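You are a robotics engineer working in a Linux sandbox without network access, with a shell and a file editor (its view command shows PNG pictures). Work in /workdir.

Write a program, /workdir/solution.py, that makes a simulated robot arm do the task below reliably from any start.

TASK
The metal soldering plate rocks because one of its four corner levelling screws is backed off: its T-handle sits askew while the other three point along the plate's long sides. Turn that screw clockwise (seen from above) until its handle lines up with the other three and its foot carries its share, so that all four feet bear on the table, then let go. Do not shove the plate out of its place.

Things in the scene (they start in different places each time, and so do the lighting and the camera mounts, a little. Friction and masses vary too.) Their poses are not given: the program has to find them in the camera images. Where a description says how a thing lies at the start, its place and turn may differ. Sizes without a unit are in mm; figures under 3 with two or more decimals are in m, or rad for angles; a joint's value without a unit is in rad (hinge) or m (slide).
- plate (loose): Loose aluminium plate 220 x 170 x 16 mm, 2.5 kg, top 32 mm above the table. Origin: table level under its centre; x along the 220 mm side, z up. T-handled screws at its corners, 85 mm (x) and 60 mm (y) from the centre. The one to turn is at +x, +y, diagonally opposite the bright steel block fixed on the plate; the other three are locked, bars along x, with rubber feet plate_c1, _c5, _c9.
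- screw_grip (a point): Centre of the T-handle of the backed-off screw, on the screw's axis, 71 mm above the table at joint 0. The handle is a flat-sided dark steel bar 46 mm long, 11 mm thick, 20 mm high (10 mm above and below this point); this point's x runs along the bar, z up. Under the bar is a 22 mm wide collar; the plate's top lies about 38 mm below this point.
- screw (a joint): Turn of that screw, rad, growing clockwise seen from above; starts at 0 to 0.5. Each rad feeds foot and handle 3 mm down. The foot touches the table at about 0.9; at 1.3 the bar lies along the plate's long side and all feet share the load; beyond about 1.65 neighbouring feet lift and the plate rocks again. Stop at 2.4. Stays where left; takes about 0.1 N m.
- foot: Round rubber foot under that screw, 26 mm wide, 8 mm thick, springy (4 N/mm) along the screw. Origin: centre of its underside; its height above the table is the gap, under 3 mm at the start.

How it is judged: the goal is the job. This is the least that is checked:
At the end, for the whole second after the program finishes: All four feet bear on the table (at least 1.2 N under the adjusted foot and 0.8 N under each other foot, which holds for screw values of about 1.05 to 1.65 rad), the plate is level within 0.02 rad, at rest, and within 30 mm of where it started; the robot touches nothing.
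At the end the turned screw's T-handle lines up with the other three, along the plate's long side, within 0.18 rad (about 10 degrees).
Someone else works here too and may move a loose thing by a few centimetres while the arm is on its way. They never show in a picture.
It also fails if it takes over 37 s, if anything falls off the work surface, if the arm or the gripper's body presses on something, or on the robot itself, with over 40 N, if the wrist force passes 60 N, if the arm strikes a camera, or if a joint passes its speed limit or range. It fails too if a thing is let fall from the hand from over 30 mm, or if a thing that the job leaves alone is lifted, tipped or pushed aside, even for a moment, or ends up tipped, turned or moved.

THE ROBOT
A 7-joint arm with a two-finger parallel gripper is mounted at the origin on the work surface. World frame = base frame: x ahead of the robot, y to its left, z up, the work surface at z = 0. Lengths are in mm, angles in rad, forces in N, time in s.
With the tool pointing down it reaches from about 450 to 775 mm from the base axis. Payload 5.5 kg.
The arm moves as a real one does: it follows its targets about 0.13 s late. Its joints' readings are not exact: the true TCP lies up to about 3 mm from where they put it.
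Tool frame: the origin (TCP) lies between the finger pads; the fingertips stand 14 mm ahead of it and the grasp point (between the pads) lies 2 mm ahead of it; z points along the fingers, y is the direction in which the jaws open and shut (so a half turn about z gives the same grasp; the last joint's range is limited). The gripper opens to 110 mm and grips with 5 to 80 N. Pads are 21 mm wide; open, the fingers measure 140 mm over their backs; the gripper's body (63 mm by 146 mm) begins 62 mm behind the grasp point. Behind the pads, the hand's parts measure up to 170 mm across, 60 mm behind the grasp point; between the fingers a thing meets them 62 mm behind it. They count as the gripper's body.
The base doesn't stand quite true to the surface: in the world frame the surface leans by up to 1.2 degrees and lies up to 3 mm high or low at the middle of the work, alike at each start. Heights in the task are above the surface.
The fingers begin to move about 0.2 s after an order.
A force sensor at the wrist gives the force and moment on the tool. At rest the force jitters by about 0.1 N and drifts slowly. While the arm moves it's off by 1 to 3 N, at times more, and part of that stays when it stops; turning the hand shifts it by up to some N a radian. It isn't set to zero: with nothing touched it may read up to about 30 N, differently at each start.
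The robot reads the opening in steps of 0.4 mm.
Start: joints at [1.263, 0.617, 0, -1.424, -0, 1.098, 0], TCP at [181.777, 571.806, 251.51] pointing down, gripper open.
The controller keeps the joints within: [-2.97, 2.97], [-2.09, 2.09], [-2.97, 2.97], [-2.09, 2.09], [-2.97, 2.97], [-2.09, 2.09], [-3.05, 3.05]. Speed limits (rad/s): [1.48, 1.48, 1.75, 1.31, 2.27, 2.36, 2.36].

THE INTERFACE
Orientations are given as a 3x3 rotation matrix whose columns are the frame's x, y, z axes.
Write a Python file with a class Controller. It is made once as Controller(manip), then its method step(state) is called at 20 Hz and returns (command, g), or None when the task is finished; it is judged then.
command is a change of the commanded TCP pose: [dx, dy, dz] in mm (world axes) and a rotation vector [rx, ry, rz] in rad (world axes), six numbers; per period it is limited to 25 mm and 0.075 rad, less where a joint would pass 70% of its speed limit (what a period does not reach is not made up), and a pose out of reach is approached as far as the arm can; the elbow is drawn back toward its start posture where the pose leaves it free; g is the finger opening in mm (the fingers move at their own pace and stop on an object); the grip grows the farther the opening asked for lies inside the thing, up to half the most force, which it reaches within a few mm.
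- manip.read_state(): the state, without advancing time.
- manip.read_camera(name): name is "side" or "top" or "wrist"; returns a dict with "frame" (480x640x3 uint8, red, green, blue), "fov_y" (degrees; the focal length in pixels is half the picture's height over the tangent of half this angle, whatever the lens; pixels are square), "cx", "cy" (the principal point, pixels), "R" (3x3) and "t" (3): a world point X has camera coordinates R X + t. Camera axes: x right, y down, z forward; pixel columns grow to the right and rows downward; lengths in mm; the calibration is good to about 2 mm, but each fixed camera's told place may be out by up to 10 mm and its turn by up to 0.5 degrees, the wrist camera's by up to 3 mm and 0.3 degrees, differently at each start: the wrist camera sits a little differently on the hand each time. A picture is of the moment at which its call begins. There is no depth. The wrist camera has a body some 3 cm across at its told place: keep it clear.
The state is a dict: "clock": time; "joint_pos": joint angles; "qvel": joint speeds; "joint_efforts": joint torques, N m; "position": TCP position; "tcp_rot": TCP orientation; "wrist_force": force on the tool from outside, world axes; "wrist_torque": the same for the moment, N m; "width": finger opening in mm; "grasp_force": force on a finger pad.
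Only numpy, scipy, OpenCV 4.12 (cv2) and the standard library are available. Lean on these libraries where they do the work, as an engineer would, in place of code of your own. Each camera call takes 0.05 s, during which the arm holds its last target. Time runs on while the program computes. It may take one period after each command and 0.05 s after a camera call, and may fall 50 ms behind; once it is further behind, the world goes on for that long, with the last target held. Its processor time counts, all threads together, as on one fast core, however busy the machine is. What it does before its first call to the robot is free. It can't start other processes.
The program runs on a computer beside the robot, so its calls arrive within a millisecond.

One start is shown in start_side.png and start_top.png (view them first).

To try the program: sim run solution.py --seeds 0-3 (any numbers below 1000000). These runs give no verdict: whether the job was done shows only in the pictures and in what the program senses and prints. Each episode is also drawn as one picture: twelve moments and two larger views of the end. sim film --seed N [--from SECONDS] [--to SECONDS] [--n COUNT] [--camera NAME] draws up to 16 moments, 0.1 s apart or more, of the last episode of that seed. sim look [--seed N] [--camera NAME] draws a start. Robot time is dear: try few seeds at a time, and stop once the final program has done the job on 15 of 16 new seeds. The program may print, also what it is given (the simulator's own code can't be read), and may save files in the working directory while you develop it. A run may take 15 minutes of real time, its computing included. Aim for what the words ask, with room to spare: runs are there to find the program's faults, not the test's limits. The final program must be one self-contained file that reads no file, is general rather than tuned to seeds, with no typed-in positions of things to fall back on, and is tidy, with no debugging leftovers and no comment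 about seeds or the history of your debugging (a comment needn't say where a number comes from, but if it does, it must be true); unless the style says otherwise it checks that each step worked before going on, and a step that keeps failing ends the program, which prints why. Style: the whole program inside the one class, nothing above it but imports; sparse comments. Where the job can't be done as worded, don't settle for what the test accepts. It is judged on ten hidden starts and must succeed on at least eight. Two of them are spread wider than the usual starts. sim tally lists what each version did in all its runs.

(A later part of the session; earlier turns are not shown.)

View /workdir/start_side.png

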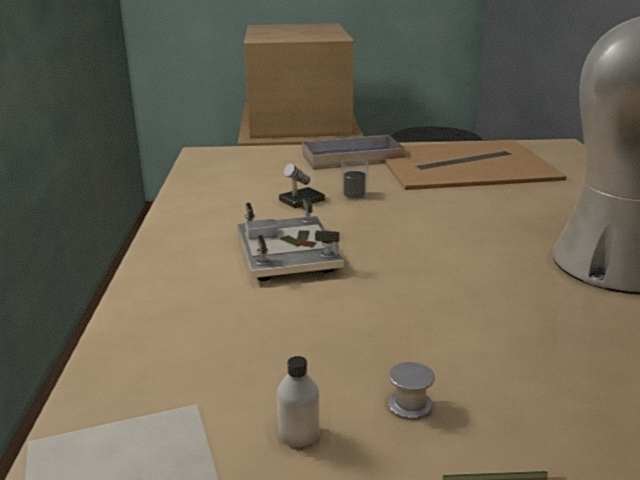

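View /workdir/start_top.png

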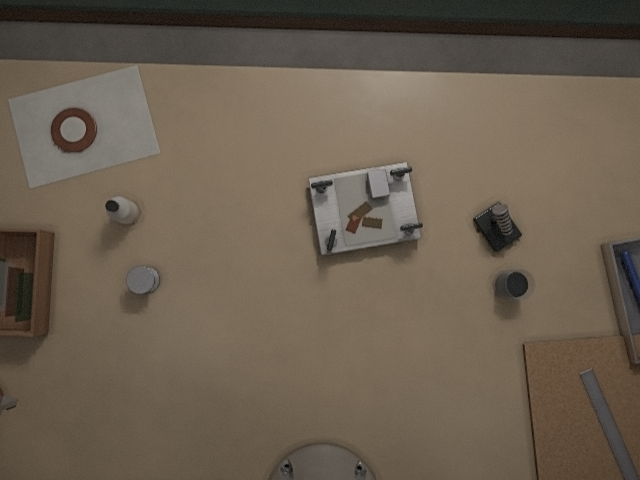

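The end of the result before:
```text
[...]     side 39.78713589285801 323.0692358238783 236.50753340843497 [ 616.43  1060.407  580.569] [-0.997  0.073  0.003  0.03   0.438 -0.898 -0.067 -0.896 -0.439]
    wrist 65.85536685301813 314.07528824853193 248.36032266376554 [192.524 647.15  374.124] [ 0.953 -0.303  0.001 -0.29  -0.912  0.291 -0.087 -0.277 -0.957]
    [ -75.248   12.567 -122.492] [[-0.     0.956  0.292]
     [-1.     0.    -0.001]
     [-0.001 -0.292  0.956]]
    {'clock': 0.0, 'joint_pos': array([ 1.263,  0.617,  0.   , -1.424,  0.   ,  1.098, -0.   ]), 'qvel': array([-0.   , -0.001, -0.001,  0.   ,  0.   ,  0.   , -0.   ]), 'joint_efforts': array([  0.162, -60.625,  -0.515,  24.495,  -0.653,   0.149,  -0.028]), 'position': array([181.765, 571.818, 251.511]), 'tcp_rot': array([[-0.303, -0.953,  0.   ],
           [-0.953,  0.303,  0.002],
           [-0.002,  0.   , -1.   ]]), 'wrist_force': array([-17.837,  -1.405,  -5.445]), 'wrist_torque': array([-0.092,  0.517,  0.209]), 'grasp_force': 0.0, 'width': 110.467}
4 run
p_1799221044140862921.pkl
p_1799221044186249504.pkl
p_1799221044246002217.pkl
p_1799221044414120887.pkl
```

```bash
cd /workdir; cat > explore.py <<'E'
import numpy as np, pickle, time, cv2
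from scipy.spatial.transform import Rotation as Rot
class Controller:
    def __init__(s, m): s.m=m; s.g=110; s.job=s.run(); s.log=[]
    def step(s, st):
        s.st=st
        c=next(s.job,None)
        return None if c is None else (c,s.g)
    def K(s,c):
        f=240/np.tan(np.radians(c['fov_y'])/2); return np.array([[f,0,c['cx']],[0,f,c['cy']],[0,0,1]])
    def detect(s,c):
        res=2.5;o=np.array([250.,-550]);size=(280,440)
        P=s.K(c)@np.c_[c['R'],c['t']]
        H=P@np.array([[res,0,o[0]],[0,res,o[1]],[0,0,77],[0,0,1]])
        g=np.log(cv2.cvtColor(c['frame'],cv2.COLOR_RGB2GRAY).astype(np.float32)+8)
        im=cv2.warpPerspective(g,H,size,flags=cv2.INTER_LINEAR|cv2.WARP_INVERSE_MAP,borderMode=cv2.BORDER_REPLICATE)
        d=cv2.morphologyEx(im,cv2.MORPH_BLACKHAT,cv2.getStructuringElement(cv2.MORPH_ELLIPSE,(13,13)))
        n=36;v,u=np.mgrid[-14:15,-14:15]*res;B=[]
        for a in np.arange(n)*np.pi/n:
            x=abs(u*np.cos(a)+v*np.sin(a));y=abs(-u*np.sin(a)+v*np.cos(a))
            i=np.clip((23-x)/res+.5,0,1)*np.clip((5.5-y)/res+.5,0,1)
            e=np.clip((31-x)/res+.5,0,1)*np.clip((15-y)/res+.5,0,1)-i
            B.append(cv2.dilate(cv2.filter2D(d,-1,(i/i.sum()-e/e.sum()).astype(np.float32)),np.ones((3,3))))
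        B=np.pad(np.array(B),((0,0),(50,50),(50,50)))
        best=[]
        for k in range(2*n):
            a=k*np.pi/n;R=np.array([[np.cos(a),-np.sin(a)],[np.sin(a),np.cos(a)]]);L=[]
            for j,p in enumerate([(85,60),(-85,60),(-85,-60),(85,-60)]):
                dx,dy=np.round(R@p/res).astype(int)+50
                b=B[:,dy:dy+size[1],dx:dx+size[0]]
                L.append(b[k%n] if j else b[(k+np.arange(8,18,3))%n].max(0))
            L=np.array(L);S=L.mean(0)+L.min(0)
            _,m,_,l=cv2.minMaxLoc(S);best.append((m,a,*(o+np.array(l)*res)))
        best=np.array(best);b=best[best[:,0].argmax()]
        far=abs((best[:,1]-b[1]+np.pi)%(2*np.pi)-np.pi)>.4
        return b,best[far][best[far][:,0].argmax()]
    def move(s,p,yaw):
        p0,y0=s.p.copy(),s.y
        n=int(max(np.linalg.norm(p-p0)/12,abs(yaw-y0)/.04,8))
        for i in range(1,n+1):
            f=(1-np.cos(np.pi*i/n))/2
            q=p0+f*(p-p0);y=y0+f*(yaw-y0)
            c=np.r_[q-s.p,0,0,y-s.y];s.p,s.y=q,y
            yield c
        for i in range(8): yield np.zeros(6)
        T=s.st['tcp_rot'];print(round(s.st['clock'],2),p.round(1),(s.st['position']-p).round(2),yaw,np.arctan2(T[1,0],T[0,0]),T[:,2].round(4),s.st['joint_pos'].round(2),s.st['wrist_force'].round(1))
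    def run(s):
        c=s.m.read_camera('top');s.log.append(c)
        b,_=s.detect(c);print(b,_)
        s.p=np.array(s.st['position']);T=s.st['tcp_rot'];s.y=np.arctan2(T[1,0],T[0,0])%(2*np.pi)
        a=b[1];R=np.array([[np.cos(a),-np.sin(a)],[np.sin(a),np.cos(a)]]);h=b[2:]+R@(85,60)
        mid=np.arctan2(h[1],h[0])+np.pi
        y=mid+(a+.5-mid+np.pi/2)%np.pi-np.pi/2
        s.g=60
        for p,yy in [(np.r_[b[2:],280],y+.5),(np.r_[h,200],y+.5),(np.r_[h,150],y+.5),(np.r_[h,110],y+.5),(np.r_[h,110],y-.5)]:
            yield from s.move(p,yy)
            c=s.m.read_camera('wrist');c['st']=s.st;s.log.append(c)
        s.log.append(s.m.read_camera('top'))
        pickle.dump(s.log,open(f'/workdir/data/e_{int(b[2])}_{int(b[3])}.pkl','wb'))
E
cat > t1.py <<'E'
import glob,pickle,time,numpy as np
from explore import *
C=Controller(None)
for f in sorted(glob.glob('data/p_*')):
    d=pickle.load(open(f,'rb'));t=time.time();print(np.round(C.detect(d['top']),2),time.time()-t)
E
python3 t1.py
```

```text
[[  1.01   6.11 440.   -12.5 ]
 [  0.54   2.97 442.5  -15.  ]] 0.3287665843963623
[[7.30e-01 6.10e-01 5.70e+02 5.00e+01]
 [4.40e-01 3.75e+00 5.70e+02 5.00e+01]] 0.25990986824035645
[[  0.99   1.31 560.     5.  ]
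 [  0.58   4.45 555.     2.5 ]] 0.26358723640441895
[[9.700e-01 2.880e+00 5.800e+02 1.125e+02]
 [5.200e-01 6.020e+00 5.850e+02 1.100e+02]] 0.26276445388793945
```

```bash
cd /workdir; sim run explore.py --seeds 3-6; python3 -c "
import glob,pickle,cv2,numpy as np
r=[]
for f in sorted(glob.glob('data/e_*')):
    L=pickle.load(open(f,'rb'));r.append(np.hstack([c['frame'][...,::-1] for c in L[1:5]]))
cv2.imwrite('m.png',cv2.resize(np.vstack(r),None,fx=.78,fy=.78,interpolation=cv2.INTER_AREA))"
```

View /workdir/m.png

```text
seed 3: ran (9.11 s, 0.26 s of it while the program computed)
  peaks (forces smoothed over 0.04 s; joint_speed as a share of its limit): {'wrist_N': 4.05, 'joint_speed': 0.58}
  printed:
    [  1.00909257   6.10865238 440.         -12.5       ] [  0.53913033   2.96705973 442.5        -15.        ]
    3.36 [440.  -12.5 280. ] [0.01 0.01 0.  ] 3.9670597283903604 -2.3161185877531567 [ 0.0011  0.0012 -1.    ] [ 0.26  0.26 -0.34 -1.89  0.11  1.   -0.95] [ 7.3 -0.5  0.2]
    4.31 [534.1  31.8 200. ] [-0.06 -0.03  0.02] 3.9670597283903604 -2.3160703044672375 [ 0.001   0.0011 -1.    ] [ 0.22  0.56 -0.22 -1.69  0.15  0.91 -0.88] [ 7.2 -0.4  0.4]
    5.16 [534.1  31.8 150. ] [ 0.02 -0.02  0.04] 3.9670597283903604 -2.316137930799135 [ 0.0011  0.0012 -1.    ] [ 0.17  0.64 -0.15 -1.71  0.13  0.8  -0.86] [ 7.2 -0.5  0.1]
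    6.01 [534.1  31.8 110. ] [0.01 0.01 0.06] 3.9670597283903604 -2.3160882710652104 [ 0.0011  0.0012 -1.    ] [ 0.14  0.71 -0.11 -1.72  0.11  0.72 -0.85] [ 7.3 -0.2  0.2]
    7.71 [534.1  31.8 110. ] [ 0.01  0.02 -0.  ] 2.9670597283903604 2.9672458265452017 [ 1.5e-03 -3.0e-04 -1.0e+00] [ 0.24  0.72 -0.24 -1.72  0.24  0.73  0.05] [ 7.1 -0.5  0.4]
seed 4: ran (8.97 s, 0.27 s of it while the program computed)
  peaks (forces smoothed over 0.04 s; joint_speed as a share of its limit): {'wrist_N': 3.58, 'joint_speed': 0.68}
  printed:
    [  0.97092283   2.87979327 580.         112.5       ] [5.19259989e-01 6.02138592e+00 5.85000000e+02 1.10000000e+02]
    3.22 [580.  112.5 280. ] [0.   0.02 0.01] 3.879793265790644 -2.403425955647517 [ 0.0012  0.0011 -1.    ] [ 0.3   0.57 -0.16 -1.43  0.1   1.15 -0.62] [-17.9  -0.9  -5.4]
    4.17 [482.4  76.5 200. ] [14.31  5.14 11.37] 3.879793265790644 -2.403498742583852 [ 0.0012  0.0011 -1.    ] [ 0.27  0.48 -0.13 -1.78  0.08  0.89 -0.64] [-17.8  -1.3  -5.3]
    5.02 [482.4  76.5 150. ] [14.25  5.1  11.37] 3.879793265790644 -2.403480629081795 [ 0.0012  0.0011 -1.    ] [ 0.23  0.56 -0.09 -1.81  0.07  0.78 -0.63] [-17.7  -1.   -5.3]
    5.87 [482.4  76.5 110. ] [14.25  5.15 11.35] 3.879793265790644 -2.403416196685682 [ 0.0012  0.0011 -1.    ] [ 0.21  0.63 -0.07 -1.82  0.06  0.69 -0.63] [-17.7  -1.   -5.6]
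    7.57 [482.4  76.5 110. ] [14.23  5.11 11.3 ] 2.879793265790644 2.879823276514364 [ 1.5e-03 -4.0e-04 -1.0e+00] [ 0.34  0.64 -0.23 -1.82  0.21  0.7   0.25] [-17.4  -0.4  -5.4]
seed 5: ran (9.16 s, 0.26 s of it while the program computed)
  peaks (forces smoothed over 0.04 s; joint_speed as a share of its limit): {'wrist_N': 3.75, 'joint_speed': 0.68}
  printed:
    [  1.10689163   2.00712864 672.5        147.5       ] [5.67361712e-01 5.14872129e+00 6.72500000e+02 1.45000000e+02]
    3.41 [672.5 147.5 280. ] [-0.01 -0.01 -0.01] 3.0071286397934784 3.0071088755410638 [ 1.5e-03 -2.0e-04 -1.0e+00] [ 0.32  0.81 -0.22 -1.03  0.16  1.32  0.27] [  3.9 -18.5  -3.5]
    4.36 [582.2 199.2 200. ] [10.86 -5.87  9.34] 3.0071286397934784 3.007050151686606 [ 1.5e-03 -2.0e-04 -1.0e+00] [ 0.42  0.72 -0.16 -1.37  0.12  1.06  0.37] [  4.2 -18.5  -3.4]
    5.21 [582.2 199.2 150. ] [10.82 -5.88  9.31] 3.0071286397934784 3.0070214387620755 [ 1.5e-03 -2.0e-04 -1.0e+00] [ 0.39  0.78 -0.11 -1.4   0.1   0.96  0.39] [  4.2 -18.3  -3.3]
    6.06 [582.2 199.2 110. ] [10.82 -5.85  9.31] 3.0071286397934784 3.0070493950979 [ 1.6e-03 -2.0e-04 -1.0e+00] [ 0.37  0.84 -0.08 -1.41  0.08  0.89  0.4 ] [  4.3 -18.3  -3.5]
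    7.76 [582.2 199.2 110. ] [10.82 -5.86  9.27] 2.0071286397934784 2.007229241214511 [ 7.0e-04 -1.4e-03 -1.0e+00] [ 0.45  0.85 -0.21 -1.41  0.2   0.9   1.32] [  4.3 -18.7  -3.6]
seed 6: ran (9.32 s, 0.27 s of it while the program computed)
  peaks (forces smoothed over 0.04 s; joint_speed as a share of its limit): {'wrist_N': 4.08, 'joint_speed': 0.46}
  printed:
    [  0.76323956   4.36332313 552.5        -15.        ] [ 3.67288291e-01  1.22173048e+00  5.52500000e+02 -1.50000000e+01]
    3.57 [552.5 -15.  280. ] [-0.03  0.02 -0.02] 2.221730476396031 2.2218059572818416 [ 9.0e-04 -1.3e-03 -1.0e+00] [ 0.25  0.51 -0.39 -1.56  0.21  1.11  0.74] [-8.1 19.2  2.2]
    4.52 [ 579.8 -115.4  200. ] [-0.05  0.07  0.01] 2.221730476396031 2.2216875590396374 [ 9.0e-04 -1.2e-03 -1.0e+00] [-0.02  0.68 -0.27 -1.5   0.2   0.99  0.58] [-8.2 19.1  2.1]
    5.37 [ 579.8 -115.4  150. ] [-0.02  0.01  0.02] 2.221730476396031 2.22175756460096 [ 9.0e-04 -1.3e-03 -1.0e+00] [-0.07  0.74 -0.19 -1.52  0.16  0.89  0.61] [-8.2 19.2  2.5]
    6.22 [ 579.8 -115.4  110. ] [-0.03  0.04  0.  ] 2.221730476396031 2.221741147666693 [ 9.0e-04 -1.2e-03 -1.0e+00] [-0.11  0.8  -0.13 -1.53  0.13  0.82  0.63] [-8.1 19.5  2.3]
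    7.92 [ 579.8 -115.4  110. ] [-0.04 -0.02 -0.03] 1.221730476396031 1.2218552045502244 [-6.0e-04 -1.5e-03 -1.0e+00] [-0.03  0.81 -0.25 -1.53  0.24  0.83  1.55] [-8.8 19.3  2.4]
seed 3 drawn, picture: /workdir/pics/film_8_3.png
seed 4 drawn, picture: /workdir/pics/film_8_4.png
seed 5 drawn, picture: /workdir/pics/film_8_5.png
seed 6 drawn, picture: /workdir/pics/film_8_6.png
4 run
```

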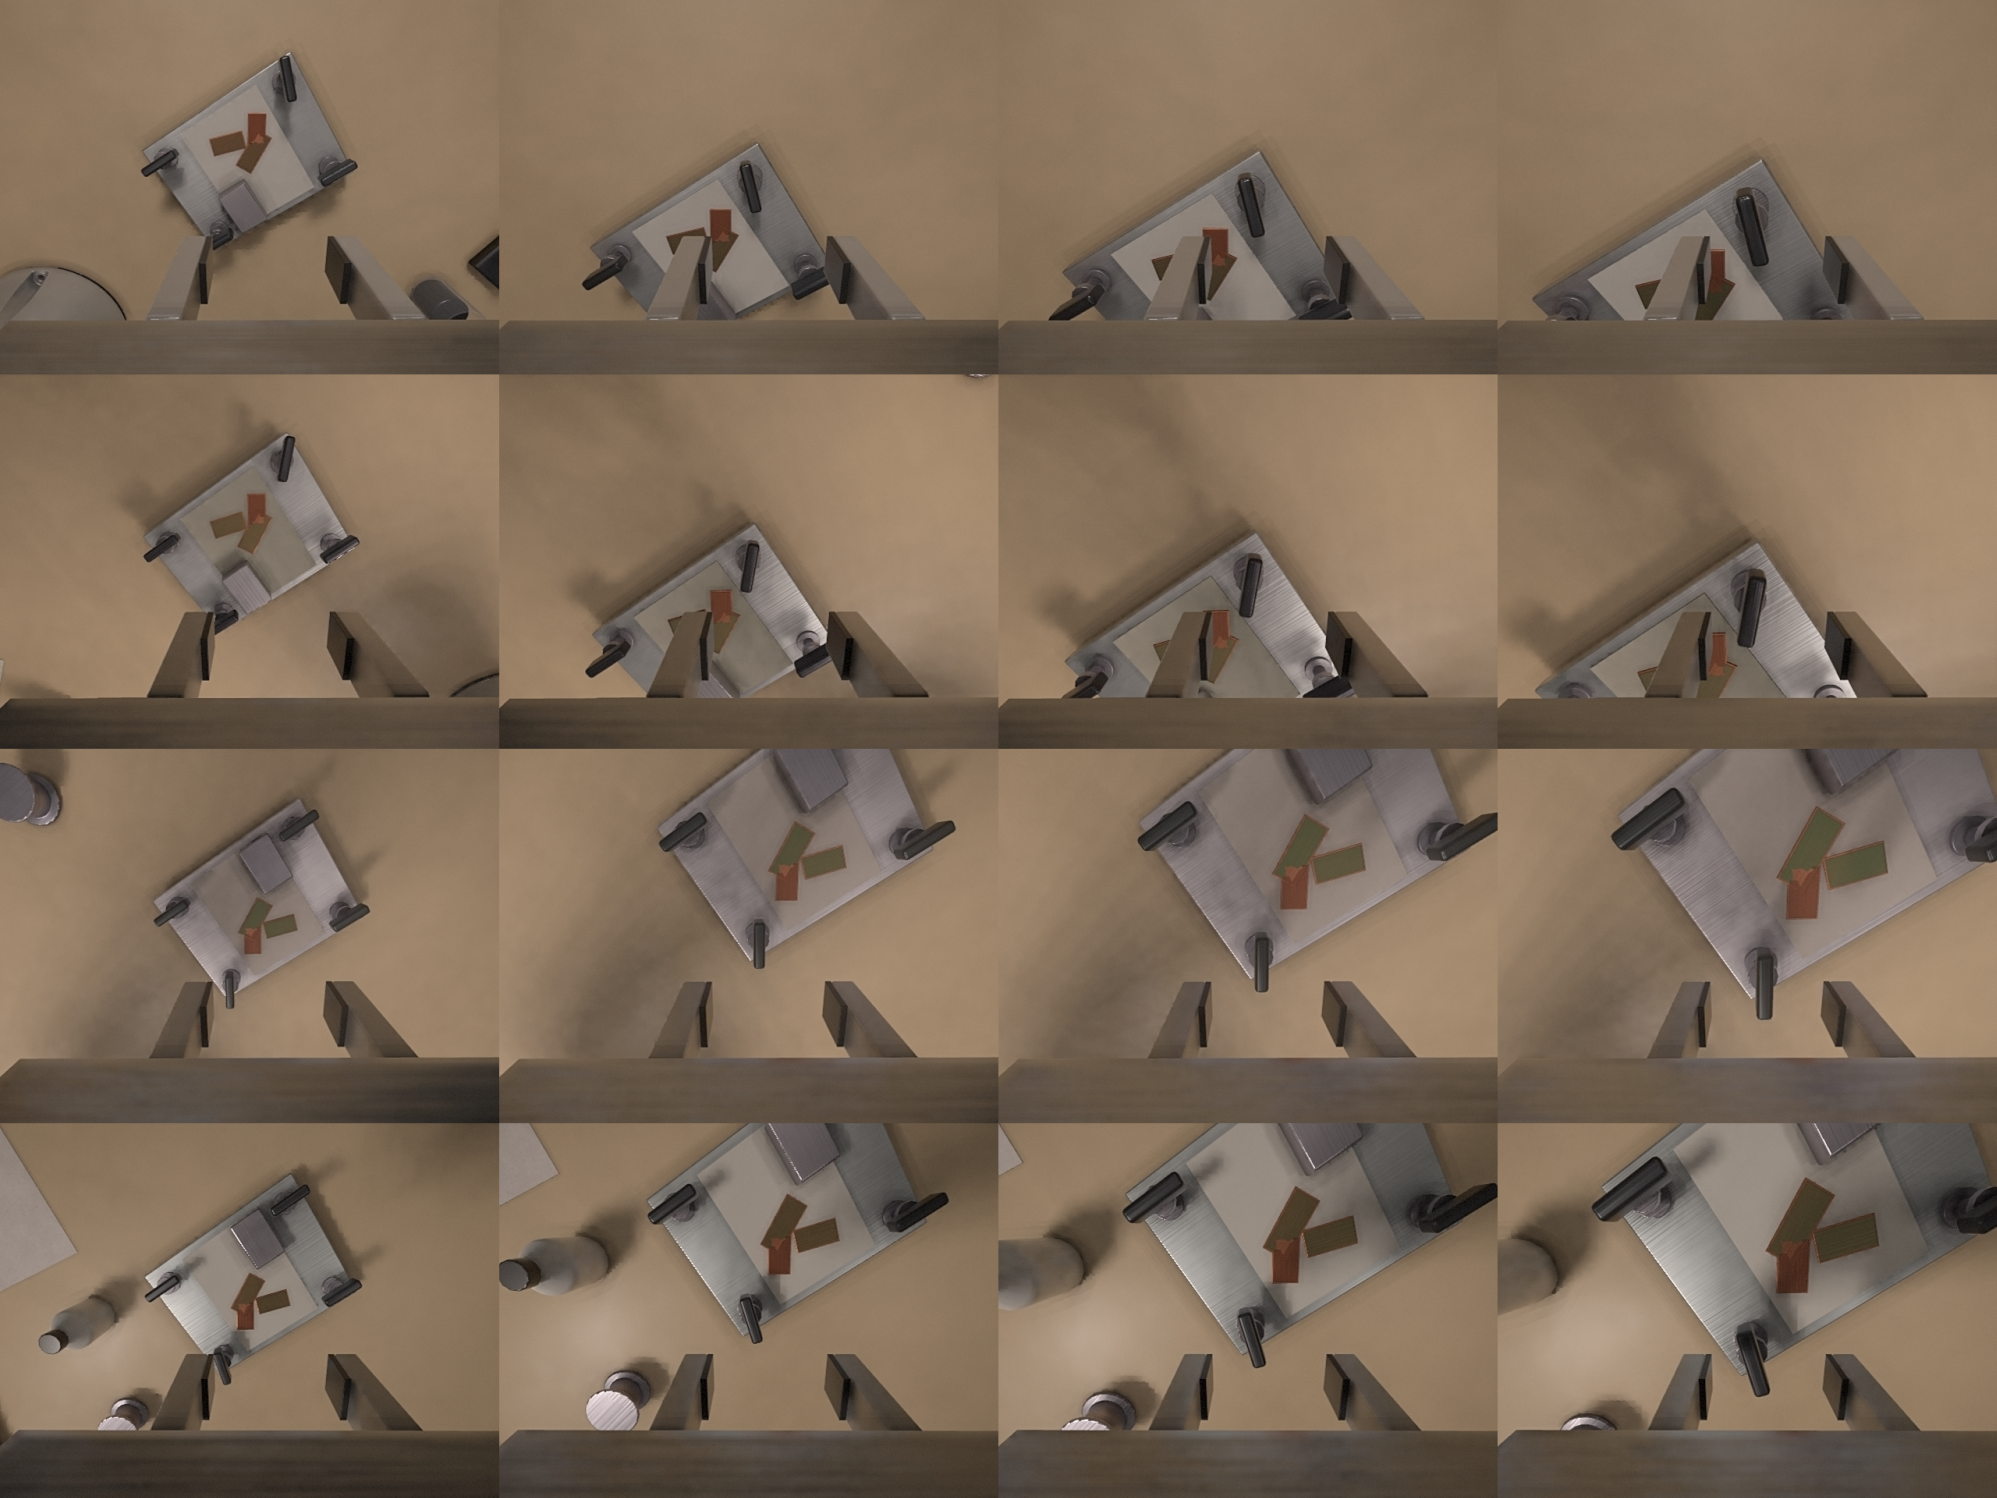

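```bash
cd /workdir; python3 -c "
import glob,pickle,cv2,numpy as np
r=[]
for f in sorted(glob.glob('data/e_*')):
    L=pickle.load(open(f,'rb'));r.append(np.vstack([cv2.resize(c['frame'][190:390,240:420,::-1],None,fx=2.7,fy=2.7,interpolation=cv2.INTER_CUBIC) for c in L[4:6]]))
cv2.imwrite('m.png',cv2.convertScaleAbs(np.hstack(r),alpha=1.5))"
```

View /workdir/m.png

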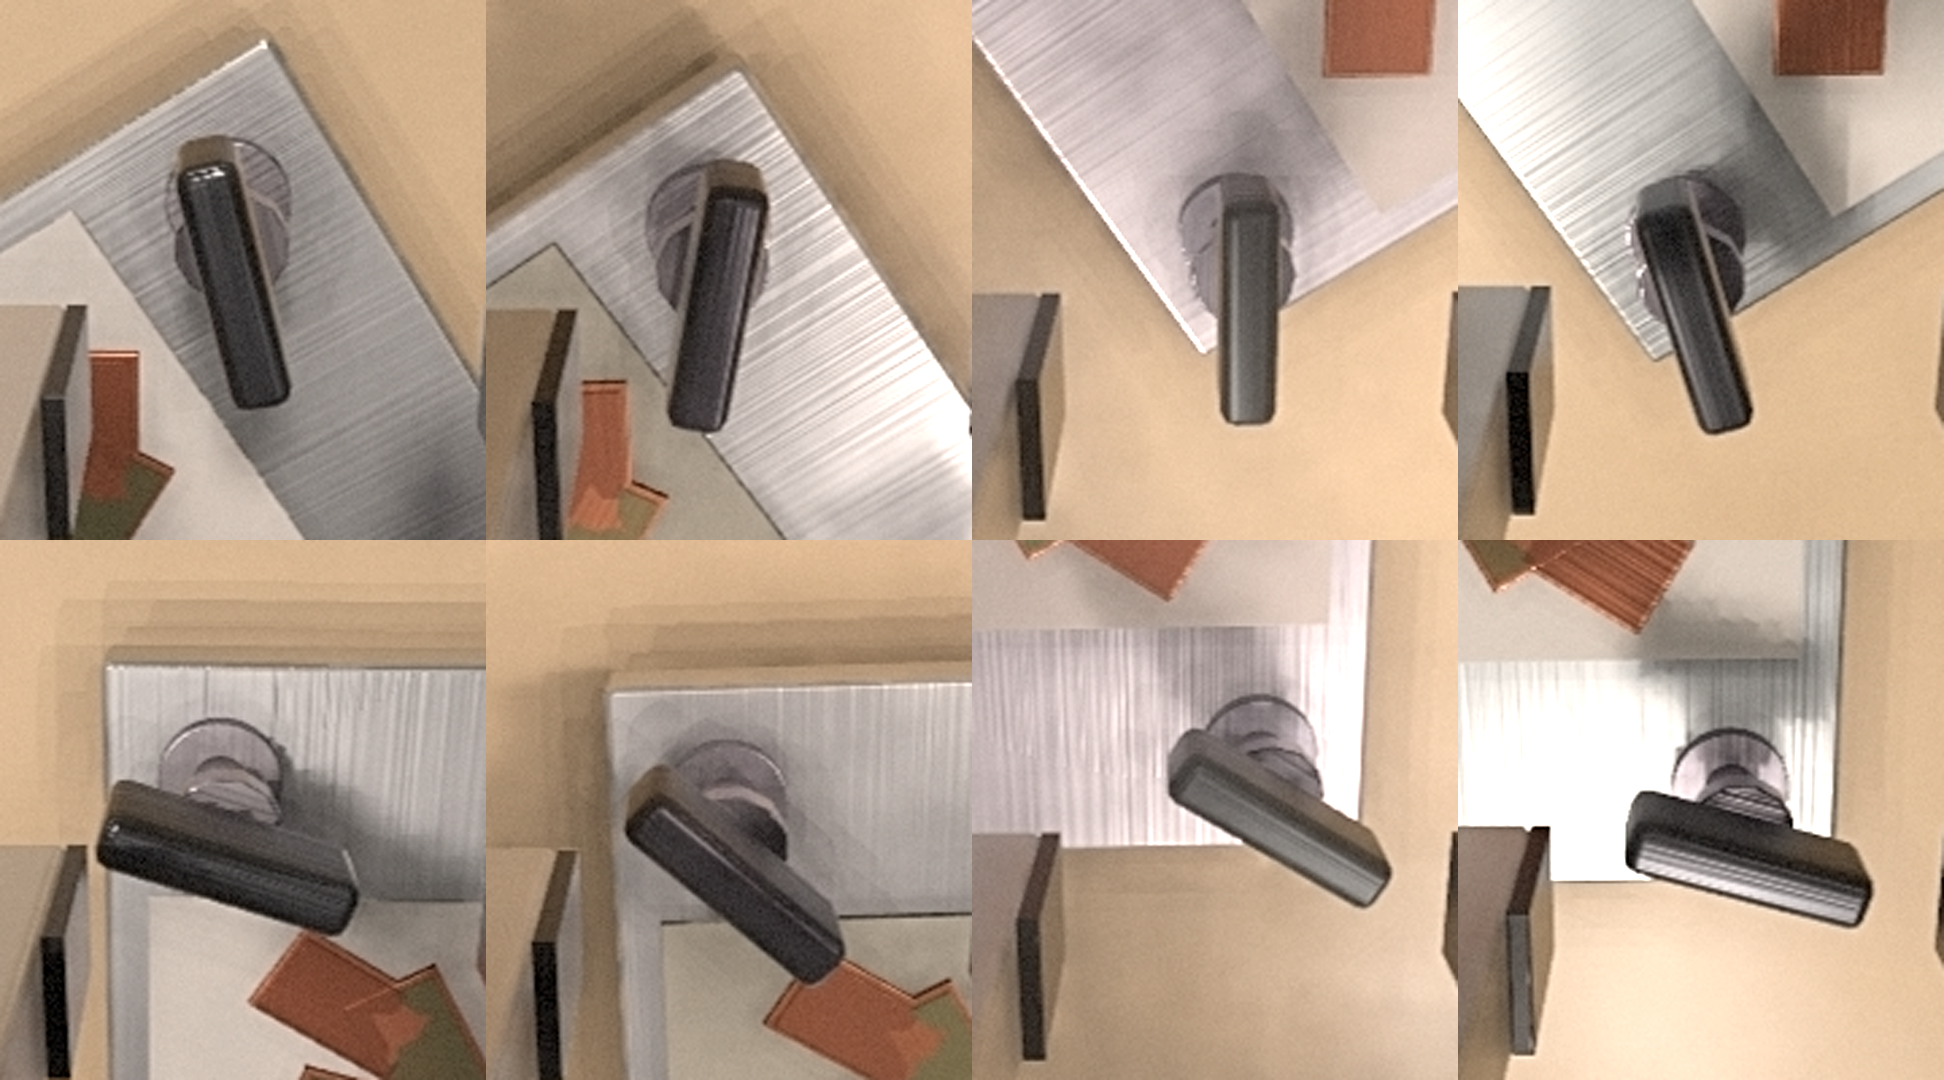

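```bash
cd /workdir; cat > solution.py <<'E'
import itertools

import cv2
import numpy as np
from scipy.optimize import least_squares
from scipy.spatial.transform import Rotation


class Controller:
    """Turns the backed-off levelling screw until its handle lines up with the other three.

    A plate pose is [x, y, z, yaw, tilt_x, tilt_y, skew]: x, y, z is the point at table level
    under the loose screw, and skew is the clockwise turn that its handle still lacks.
    """

    PLATE_HALF = (110.0, 85.0)
    PLATE_TOP = 32.0
    SCREWS = np.array([(85.0, 60.0), (-85.0, 60.0), (-85.0, -60.0), (85.0, -60.0)])
    BAR_HALF = np.array([23.0, 5.5, 10.0])
    BAR_ROUNDING = 2.0
    FEED = 3.0
    BAR_Z = 71.0 - 1.3 * FEED
    CUBE = np.array(list(itertools.product((-1.0, 1.0), repeat=3)))

    OPEN = 110.0
    READY = 50.0
    GRIP = 8.5
    SURVEY_Z = 290.0
    HOVER = 55.0
    GRASP_ABOVE = 9.0
    REACH = (460.0, 720.0)
    ALIGNED = 0.06
    DEADLINE = 35.0

    class Retry(Exception):
        pass

    def __init__(self, manip):
        cv2.setNumThreads(1)
        self.manip = manip
        self.state = None
        self.opening = self.OPEN
        self.job = self.run()

    def step(self, state):
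        self.state = state
        command = next(self.job, None)
        return None if command is None else (command, self.opening)

    # Geometry

    @staticmethod
    def wrap(angle, period=2 * np.pi):
        return (angle + period / 2) % period - period / 2

    @staticmethod
    def rot_z(angle):
        c, s = np.cos(angle), np.sin(angle)
        return np.array([[c, -s, 0.0], [s, c, 0.0], [0.0, 0.0, 1.0]])

    @staticmethod
    def projection(camera):
        f = camera["frame"].shape[0] / 2 / np.tan(np.radians(camera["fov_y"]) / 2)
        k = np.array([[f, 0, camera["cx"]], [0, f, camera["cy"]], [0, 0, 1]])
        return k @ np.c_[camera["R"], camera["t"]], f

    @staticmethod
    def project(matrix, points):
        h = points @ matrix[:, :3].T + matrix[:, 3]
        return h[:, :2] / h[:, 2:], h[:, 2]

    def to_world(self, pose, points, parts):
        """Part 0 is the loose handle, given about its own centre; the rest are in plate axes."""
        handle = points @ self.rot_z(pose[6]).T + (0, 0, self.BAR_Z + self.FEED * pose[6])
        local = np.where((parts == 0)[:, None], handle, points - np.r_[self.SCREWS[0], 0])
        tilt = Rotation.from_rotvec([pose[4], pose[5], 0]).as_matrix()
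        return local @ (tilt @ self.rot_z(pose[3])).T + pose[:3]

    def handle_centre(self, pose):
        return self.to_world(pose, np.zeros((1, 3)), np.zeros(1))[0]

    # Vision

    def search(self, camera, centre, half_size):
        """Coarse pose: three parallel dark bars and a skewed one, in a rectified picture."""
        cell, turns, pad = 2.5, 36, 45
        origin = np.asarray(centre) - half_size
        w, h = (2 * np.asarray(half_size) / cell).astype(int)
        plane = np.array([[cell, 0, origin[0]], [0, cell, origin[1]], [0, 0, self.BAR_Z + 6], [0, 0, 1]])
        grey = np.log(cv2.cvtColor(camera["frame"], cv2.COLOR_RGB2GRAY).astype(np.float32) + 8)
        flat = cv2.warpPerspective(cv2.GaussianBlur(grey, (3, 3), 0.6), self.projection(camera)[0] @ plane,
                                   (int(w), int(h)), flags=cv2.INTER_LINEAR | cv2.WARP_INVERSE_MAP,
                                   borderMode=cv2.BORDER_REPLICATE)
        dark = cv2.morphologyEx(flat, cv2.MORPH_BLACKHAT, cv2.getStructuringElement(cv2.MORPH_ELLIPSE, (13, 13)))
        v, u = np.mgrid[-14:15, -14:15] * cell
        bars = []
        for a in np.arange(turns) * np.pi / turns:
            along, across = abs(u * np.cos(a) + v * np.sin(a)), abs(v * np.cos(a) - u * np.sin(a))
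            inner, outer = (np.clip((self.BAR_HALF[0] + m - along) / cell + 0.5, 0, 1)
                            * np.clip((self.BAR_HALF[1] + m - across) / cell + 0.5, 0, 1) for m in (0, 9))
            kernel = inner / inner.sum() - (outer - inner) / (outer - inner).sum()
            bars.append(cv2.dilate(cv2.filter2D(dark, -1, kernel.astype(np.float32)), np.ones((3, 3))))
        bars = np.pad(np.array(bars), ((0, 0), (pad, pad), (pad, pad)))
        found = []
        for k in range(2 * turns):
            yaw = k * np.pi / turns
            screws = self.SCREWS @ self.rot_z(yaw)[:2, :2].T
            at = [bars[:, y:y + h, x:x + w] for x, y in np.round(screws / cell).astype(int) + pad]
            skews = np.arange(6, 20, 2)
            loose = at[0][(k + skews) % turns]
            votes = np.array([loose.max(0)] + [b[k % turns] for b in at[1:]])
            _, score, _, (x, y) = cv2.minMaxLoc(votes.mean(0) + votes.min(0))
            skew = skews[loose[:, y, x].argmax()] * np.pi / turns
            found.append((score, np.r_[origin + cell * np.array([x, y]) + screws[0], 0, yaw, 0, 0, skew]))
        return max(found, key=lambda f: f[0])

    def clear_of_hand(self, camera):
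        """Mask of the wrist picture's pixels that the fingers and their rail leave free."""
        mask = np.zeros(camera["frame"].shape[:2], np.uint8)
        mask[8:-8, 8:-8] = 1
        y = self.state["width"] / 2 + 8
        for centre, half in (((0, y, -23), (14, 12, 40)), ((0, -y, -23), (14, 12, 40)), ((20, 0, -66), (45, 90, 6))):
            box = (centre + self.CUBE * half) @ np.transpose(self.state["tcp_rot"]) + self.state["position"]
            corners = self.project(self.projection(camera)[0], box)[0]
            cv2.fillConvexPoly(mask, cv2.convexHull(corners.astype(np.int32)), 0)
        return mask

    def outline(self, pose, matrix, focal, mask):
        """Visible samples of the bars' silhouettes (parts 0 to 3) and the plate's rim (4 to 7)."""
        edges, bodies = [], []
        for part, screw in enumerate(self.SCREWS):
            box = self.CUBE * (self.BAR_HALF - self.BAR_ROUNDING) + (np.r_[screw, self.BAR_Z] if part else 0)
            pixels = self.project(matrix, self.to_world(pose, box, np.full(8, part)))[0]
            hull = cv2.convexHull(pixels.astype(np.float32), returnPoints=False).ravel()
            edges += [(part, box[i], box[j], 2.0) for i, j in zip(hull, np.roll(hull, -1))]
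            bodies.append(pixels[hull])
        rim = np.c_[np.sign(self.SCREWS) * self.PLATE_HALF, np.full(4, self.PLATE_TOP)]
        edges += [(4 + i, rim[i], rim[i - 1], 5.0) for i in range(4)]
        points, directions, parts = [], [], []
        for part, a, b, spacing in edges:
            count = int(np.linalg.norm(b - a) / spacing)
            points += list(a + np.outer((np.arange(count) + 0.5) / count, b - a))
            directions += [(b - a) / count] * count
            parts += [part] * count
        points, parts = np.array(points), np.array(parts)
        pixels, depth = self.project(matrix, self.to_world(pose, points, parts))
        tangent = self.project(matrix, self.to_world(pose, points + directions, parts))[0] - pixels
        length = np.linalg.norm(tangent, axis=1)
        normals = np.c_[tangent[:, 1], -tangent[:, 0]] / np.maximum(length, 1e-6)[:, None]
        swell = np.where(parts < 4, self.BAR_ROUNDING * focal / depth, 0)
        pixels = pixels + normals * swell[:, None]
        covered = np.zeros_like(mask)
        cv2.fillPoly(covered, [b.astype(np.int32) for b in bodies], 1)
        covered = cv2.dilate(covered, np.ones((15, 15)))
        u, v = np.clip(np.round(pixels), 0, np.array(mask.shape[::-1]) - 1).astype(int).T
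        keep = (mask[v, u] > 0) & ((parts < 4) | (covered[v, u] == 0)) & (length > 0.5)
        return points[keep], parts[keep], pixels[keep], normals[keep], swell[keep]

    @staticmethod
    def edge_offsets(features, parts, pixels, normals, reach):
        """Distance along each outward normal to the best edge, and that edge's strength."""
        steps = np.arange(-reach - 1, reach + 1.1, 0.5)
        grid = (pixels[:, None] + normals[:, None] * steps[:, None]).astype(np.float32)
        profile = cv2.remap(features, grid, None, cv2.INTER_LINEAR, borderMode=cv2.BORDER_REPLICATE)
        light, tint = np.moveaxis(profile[:, 4:] - profile[:, :-4], 2, 0)
        strength = np.where((parts < 4)[:, None], light + abs(tint), 0.3 * abs(light) + 2 * abs(tint))
        best = (strength * np.exp(-0.5 * (steps[2:-2] / reach) ** 2)).argmax(1)
        return steps[2:-2][best], strength[np.arange(len(best)), best]

    def fit(self, camera, guess):
        """Refines a pose on the wrist picture's edges; also gives each part's share of matched edge."""
        matrix, focal = self.projection(camera)
        mask = self.clear_of_hand(camera)
        colour = np.log(cv2.GaussianBlur(camera["frame"].astype(np.float32), (0, 0), 0.9) + 12)
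        features = np.dstack([colour.mean(2), colour[..., 0] - colour[..., 2]])
        slack = np.array([30, 30, 3, 0.3, 0.005, 0.005, 0.5])
        pose = guess.copy()
        for reach in (12, 10, 7, 5, 3, 3):
            points, parts, pixels, normals, swell = self.outline(pose, matrix, focal, mask)
            if len(points) < 40:
                return pose, np.zeros(8)
            offset, strength = self.edge_offsets(features, parts, pixels, normals, reach)
            goal = (pixels * normals).sum(1) + offset - swell
            weight = np.clip(strength / 0.2, 0, 1)

            def residuals(p):
                seen = self.project(matrix, self.to_world(p, points, parts))[0]
                return np.r_[weight * ((seen * normals).sum(1) - goal), (p - guess) / slack]

            pose = least_squares(residuals, pose, loss="soft_l1", f_scale=reach / 6, x_scale=slack, max_nfev=6).x
        _, parts, pixels, normals, _ = self.outline(pose, matrix, focal, mask)
        offset, strength = self.edge_offsets(features, parts, pixels, normals, 6)
        good = (abs(offset) <= 2) & (strength > 0.1)
        return pose, np.array([good[parts == k].mean() if (parts == k).sum() >= 8 else np.nan for k in range(8)])

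    def run(self):
        yield
E
cat > t2.py <<'E'
import glob,pickle,time,numpy as np,cv2
from solution import *
np.set_printoptions(precision=3,suppress=True,linewidth=200)
C=Controller(None);rows=[]
for f in sorted(glob.glob('data/e_*')):
    L=pickle.load(open(f,'rb'));s,p=C.search(L[0],(600,0),(350,550));print(f,s,p)
    s,p=C.search(L[1],p[:2]-C.rot_z(p[3])[:2,:2]@C.SCREWS[0],(200,200));print(s,p);r=[]
    for c in L[1:6]:
        C.state=c['st'];t=time.time();p,q=C.fit(c,p);print(p,C.handle_centre(p),q.round(2),round(time.time()-t,2))
        M,fo=C.projection(c);m=C.clear_of_hand(c);_,pa,px,n,_=C.outline(p,M,fo,m)
        im=c['frame'][...,::-1].copy();im[m==0,0]=200
        for a,b in zip(px,n): cv2.line(im,tuple(np.round(a).astype(int)),tuple(np.round(a+2*b).astype(int)),(0,255,0))
        r.append(im)
    rows.append(np.hstack([r[0],r[3],r[4]]))
cv2.imwrite('m.png',np.vstack(rows[1:]))
E
python3 t2.py
```

View /workdir/m.png

```text
data/e_440_-12.pkl 0.9415050745010376 [534.128  31.828   0.      6.109   0.      0.      1.222]
0.7566434144973755 [534.128  39.328   0.      6.109   0.      0.      1.222]
[533.17   39.831  -2.355   6.09    0.006  -0.003   1.261] [532.966  39.393  68.527] [0.56 1.   0.93 0.88 1.   1.   1.   1.  ] 0.04
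[531.838  40.063  -3.064   6.094   0.001   0.005   1.234] [532.211  39.998  67.738] [1.   0.59  nan 0.61 1.   1.   1.    nan] 0.03
[531.06   39.847  -5.984   6.094   0.007   0.01    1.234] [531.784  39.369  64.813] [1.   0.43  nan 0.6  1.   1.    nan  nan] 0.03
[531.302  40.435  -4.677   6.096   0.023   0.004   1.226] [531.581  38.805  66.082] [0.94  nan  nan  nan 1.   1.    nan  nan] 0.03
[530.358  39.597  -1.926   6.099  -0.009   0.02    1.266] [531.784  40.249  68.955] [0.75  nan  nan 0.72 0.97 1.    nan  nan] 0.03
data/e_552_-15.pkl 0.7348589301109314 [ 579.81  -115.395    0.       4.363    0.       0.       0.873]
1.0478174686431885 [ 584.81  -112.895    0.       4.363    0.       0.       0.873]
[ 585.872 -109.167   -1.378    4.389    0.01    -0.003    0.798] [ 585.644 -109.883   68.112] [0.88 1.   0.89 0.61 1.   1.   1.   1.  ] 0.04
[ 586.217 -109.495    0.31     4.389    0.013   -0.004    0.839] [ 585.957 -110.426   69.922] [0.92 0.78  nan 0.91 1.   1.    nan  nan] 0.04
[ 585.675 -109.162   -0.314    4.387    0.019    0.001    0.845] [ 585.734 -110.484   69.31 ] [0.81 0.17  nan  nan 1.   1.    nan  nan] 0.04
[ 585.223 -108.48    -4.32     4.389    0.018   -0.007    0.832] [ 584.712 -109.732   65.263] [0.69  nan  nan  nan 1.   1.    nan  nan] 0.04
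[ 586.531 -108.27     1.143    4.387    0.024   -0.019    0.78 ] [ 585.208 -109.93    70.552] [0.72  nan  nan 0.73 1.   0.95  nan  nan] 0.04
data/e_580_112.pkl 0.9113314151763916 [482.367  76.544   0.      2.88    0.      0.      1.047]
0.929012656211853 [494.867  76.544   0.      2.88    0.      0.      1.047]
[492.926  76.998  -3.916   2.891   0.013  -0.007   0.987] [492.41   76.061  66.136] [1.   0.91 0.91 0.89 1.   1.   1.   1.  ] 0.04
[493.465  77.111  -4.388   2.89    0.013  -0.01    1.028] [492.793  76.205  65.785] [0.94 0.73  nan 0.61 1.   1.   1.   1.  ] 0.04
[493.549  76.967  -4.635   2.891   0.013  -0.012   1.031] [492.696  76.039  65.547] [0.91 0.59  nan 0.64 1.   1.   1.   1.  ] 0.04
[493.71   76.545  -4.194   2.896   0.004  -0.008   1.017] [493.126  76.267  65.953] [0.77 0.5   nan 0.75 1.   1.    nan 1.  ] 0.04
[493.65   76.695  -4.228   2.895   0.018  -0.012   0.962] [492.826  75.414  65.741] [0.86  nan  nan 0.72 1.   1.    nan 0.52] 0.04
data/e_672_147.pkl 1.0485976934432983 [582.199 201.679   0.      2.007   0.      0.      1.222]
1.1304067373275757 [589.699 199.179   0.      2.007   0.      0.      1.047]
[588.638 200.815  -1.08    2.02    0.     -0.001   1.233] [588.592 200.78   69.717] [0.65 0.95 0.94 1.   1.   1.   1.   1.  ] 0.04
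[589.441 200.862  -2.      2.02    0.011  -0.01    1.228] [588.749 200.058  68.775] [0.69 0.75  nan 0.61 1.   1.   1.   1.  ] 0.04
[589.705 201.109  -2.273   2.018   0.009  -0.013   1.255] [588.762 200.461  68.584] [0.86 0.67  nan 0.69 1.   1.   1.   1.  ] 0.04
[589.394 200.657  -1.519   2.024   0.005  -0.001   1.231] [589.355 200.312  69.272] [0.64 0.42  nan 0.78 1.   1.    nan 1.  ] 0.04
[588.153 199.945  -1.631   2.02    0.005  -0.022   1.26 ] [586.627 199.573  69.232] [0.8   nan  nan 0.67 1.   1.    nan 0.31] 0.04
```

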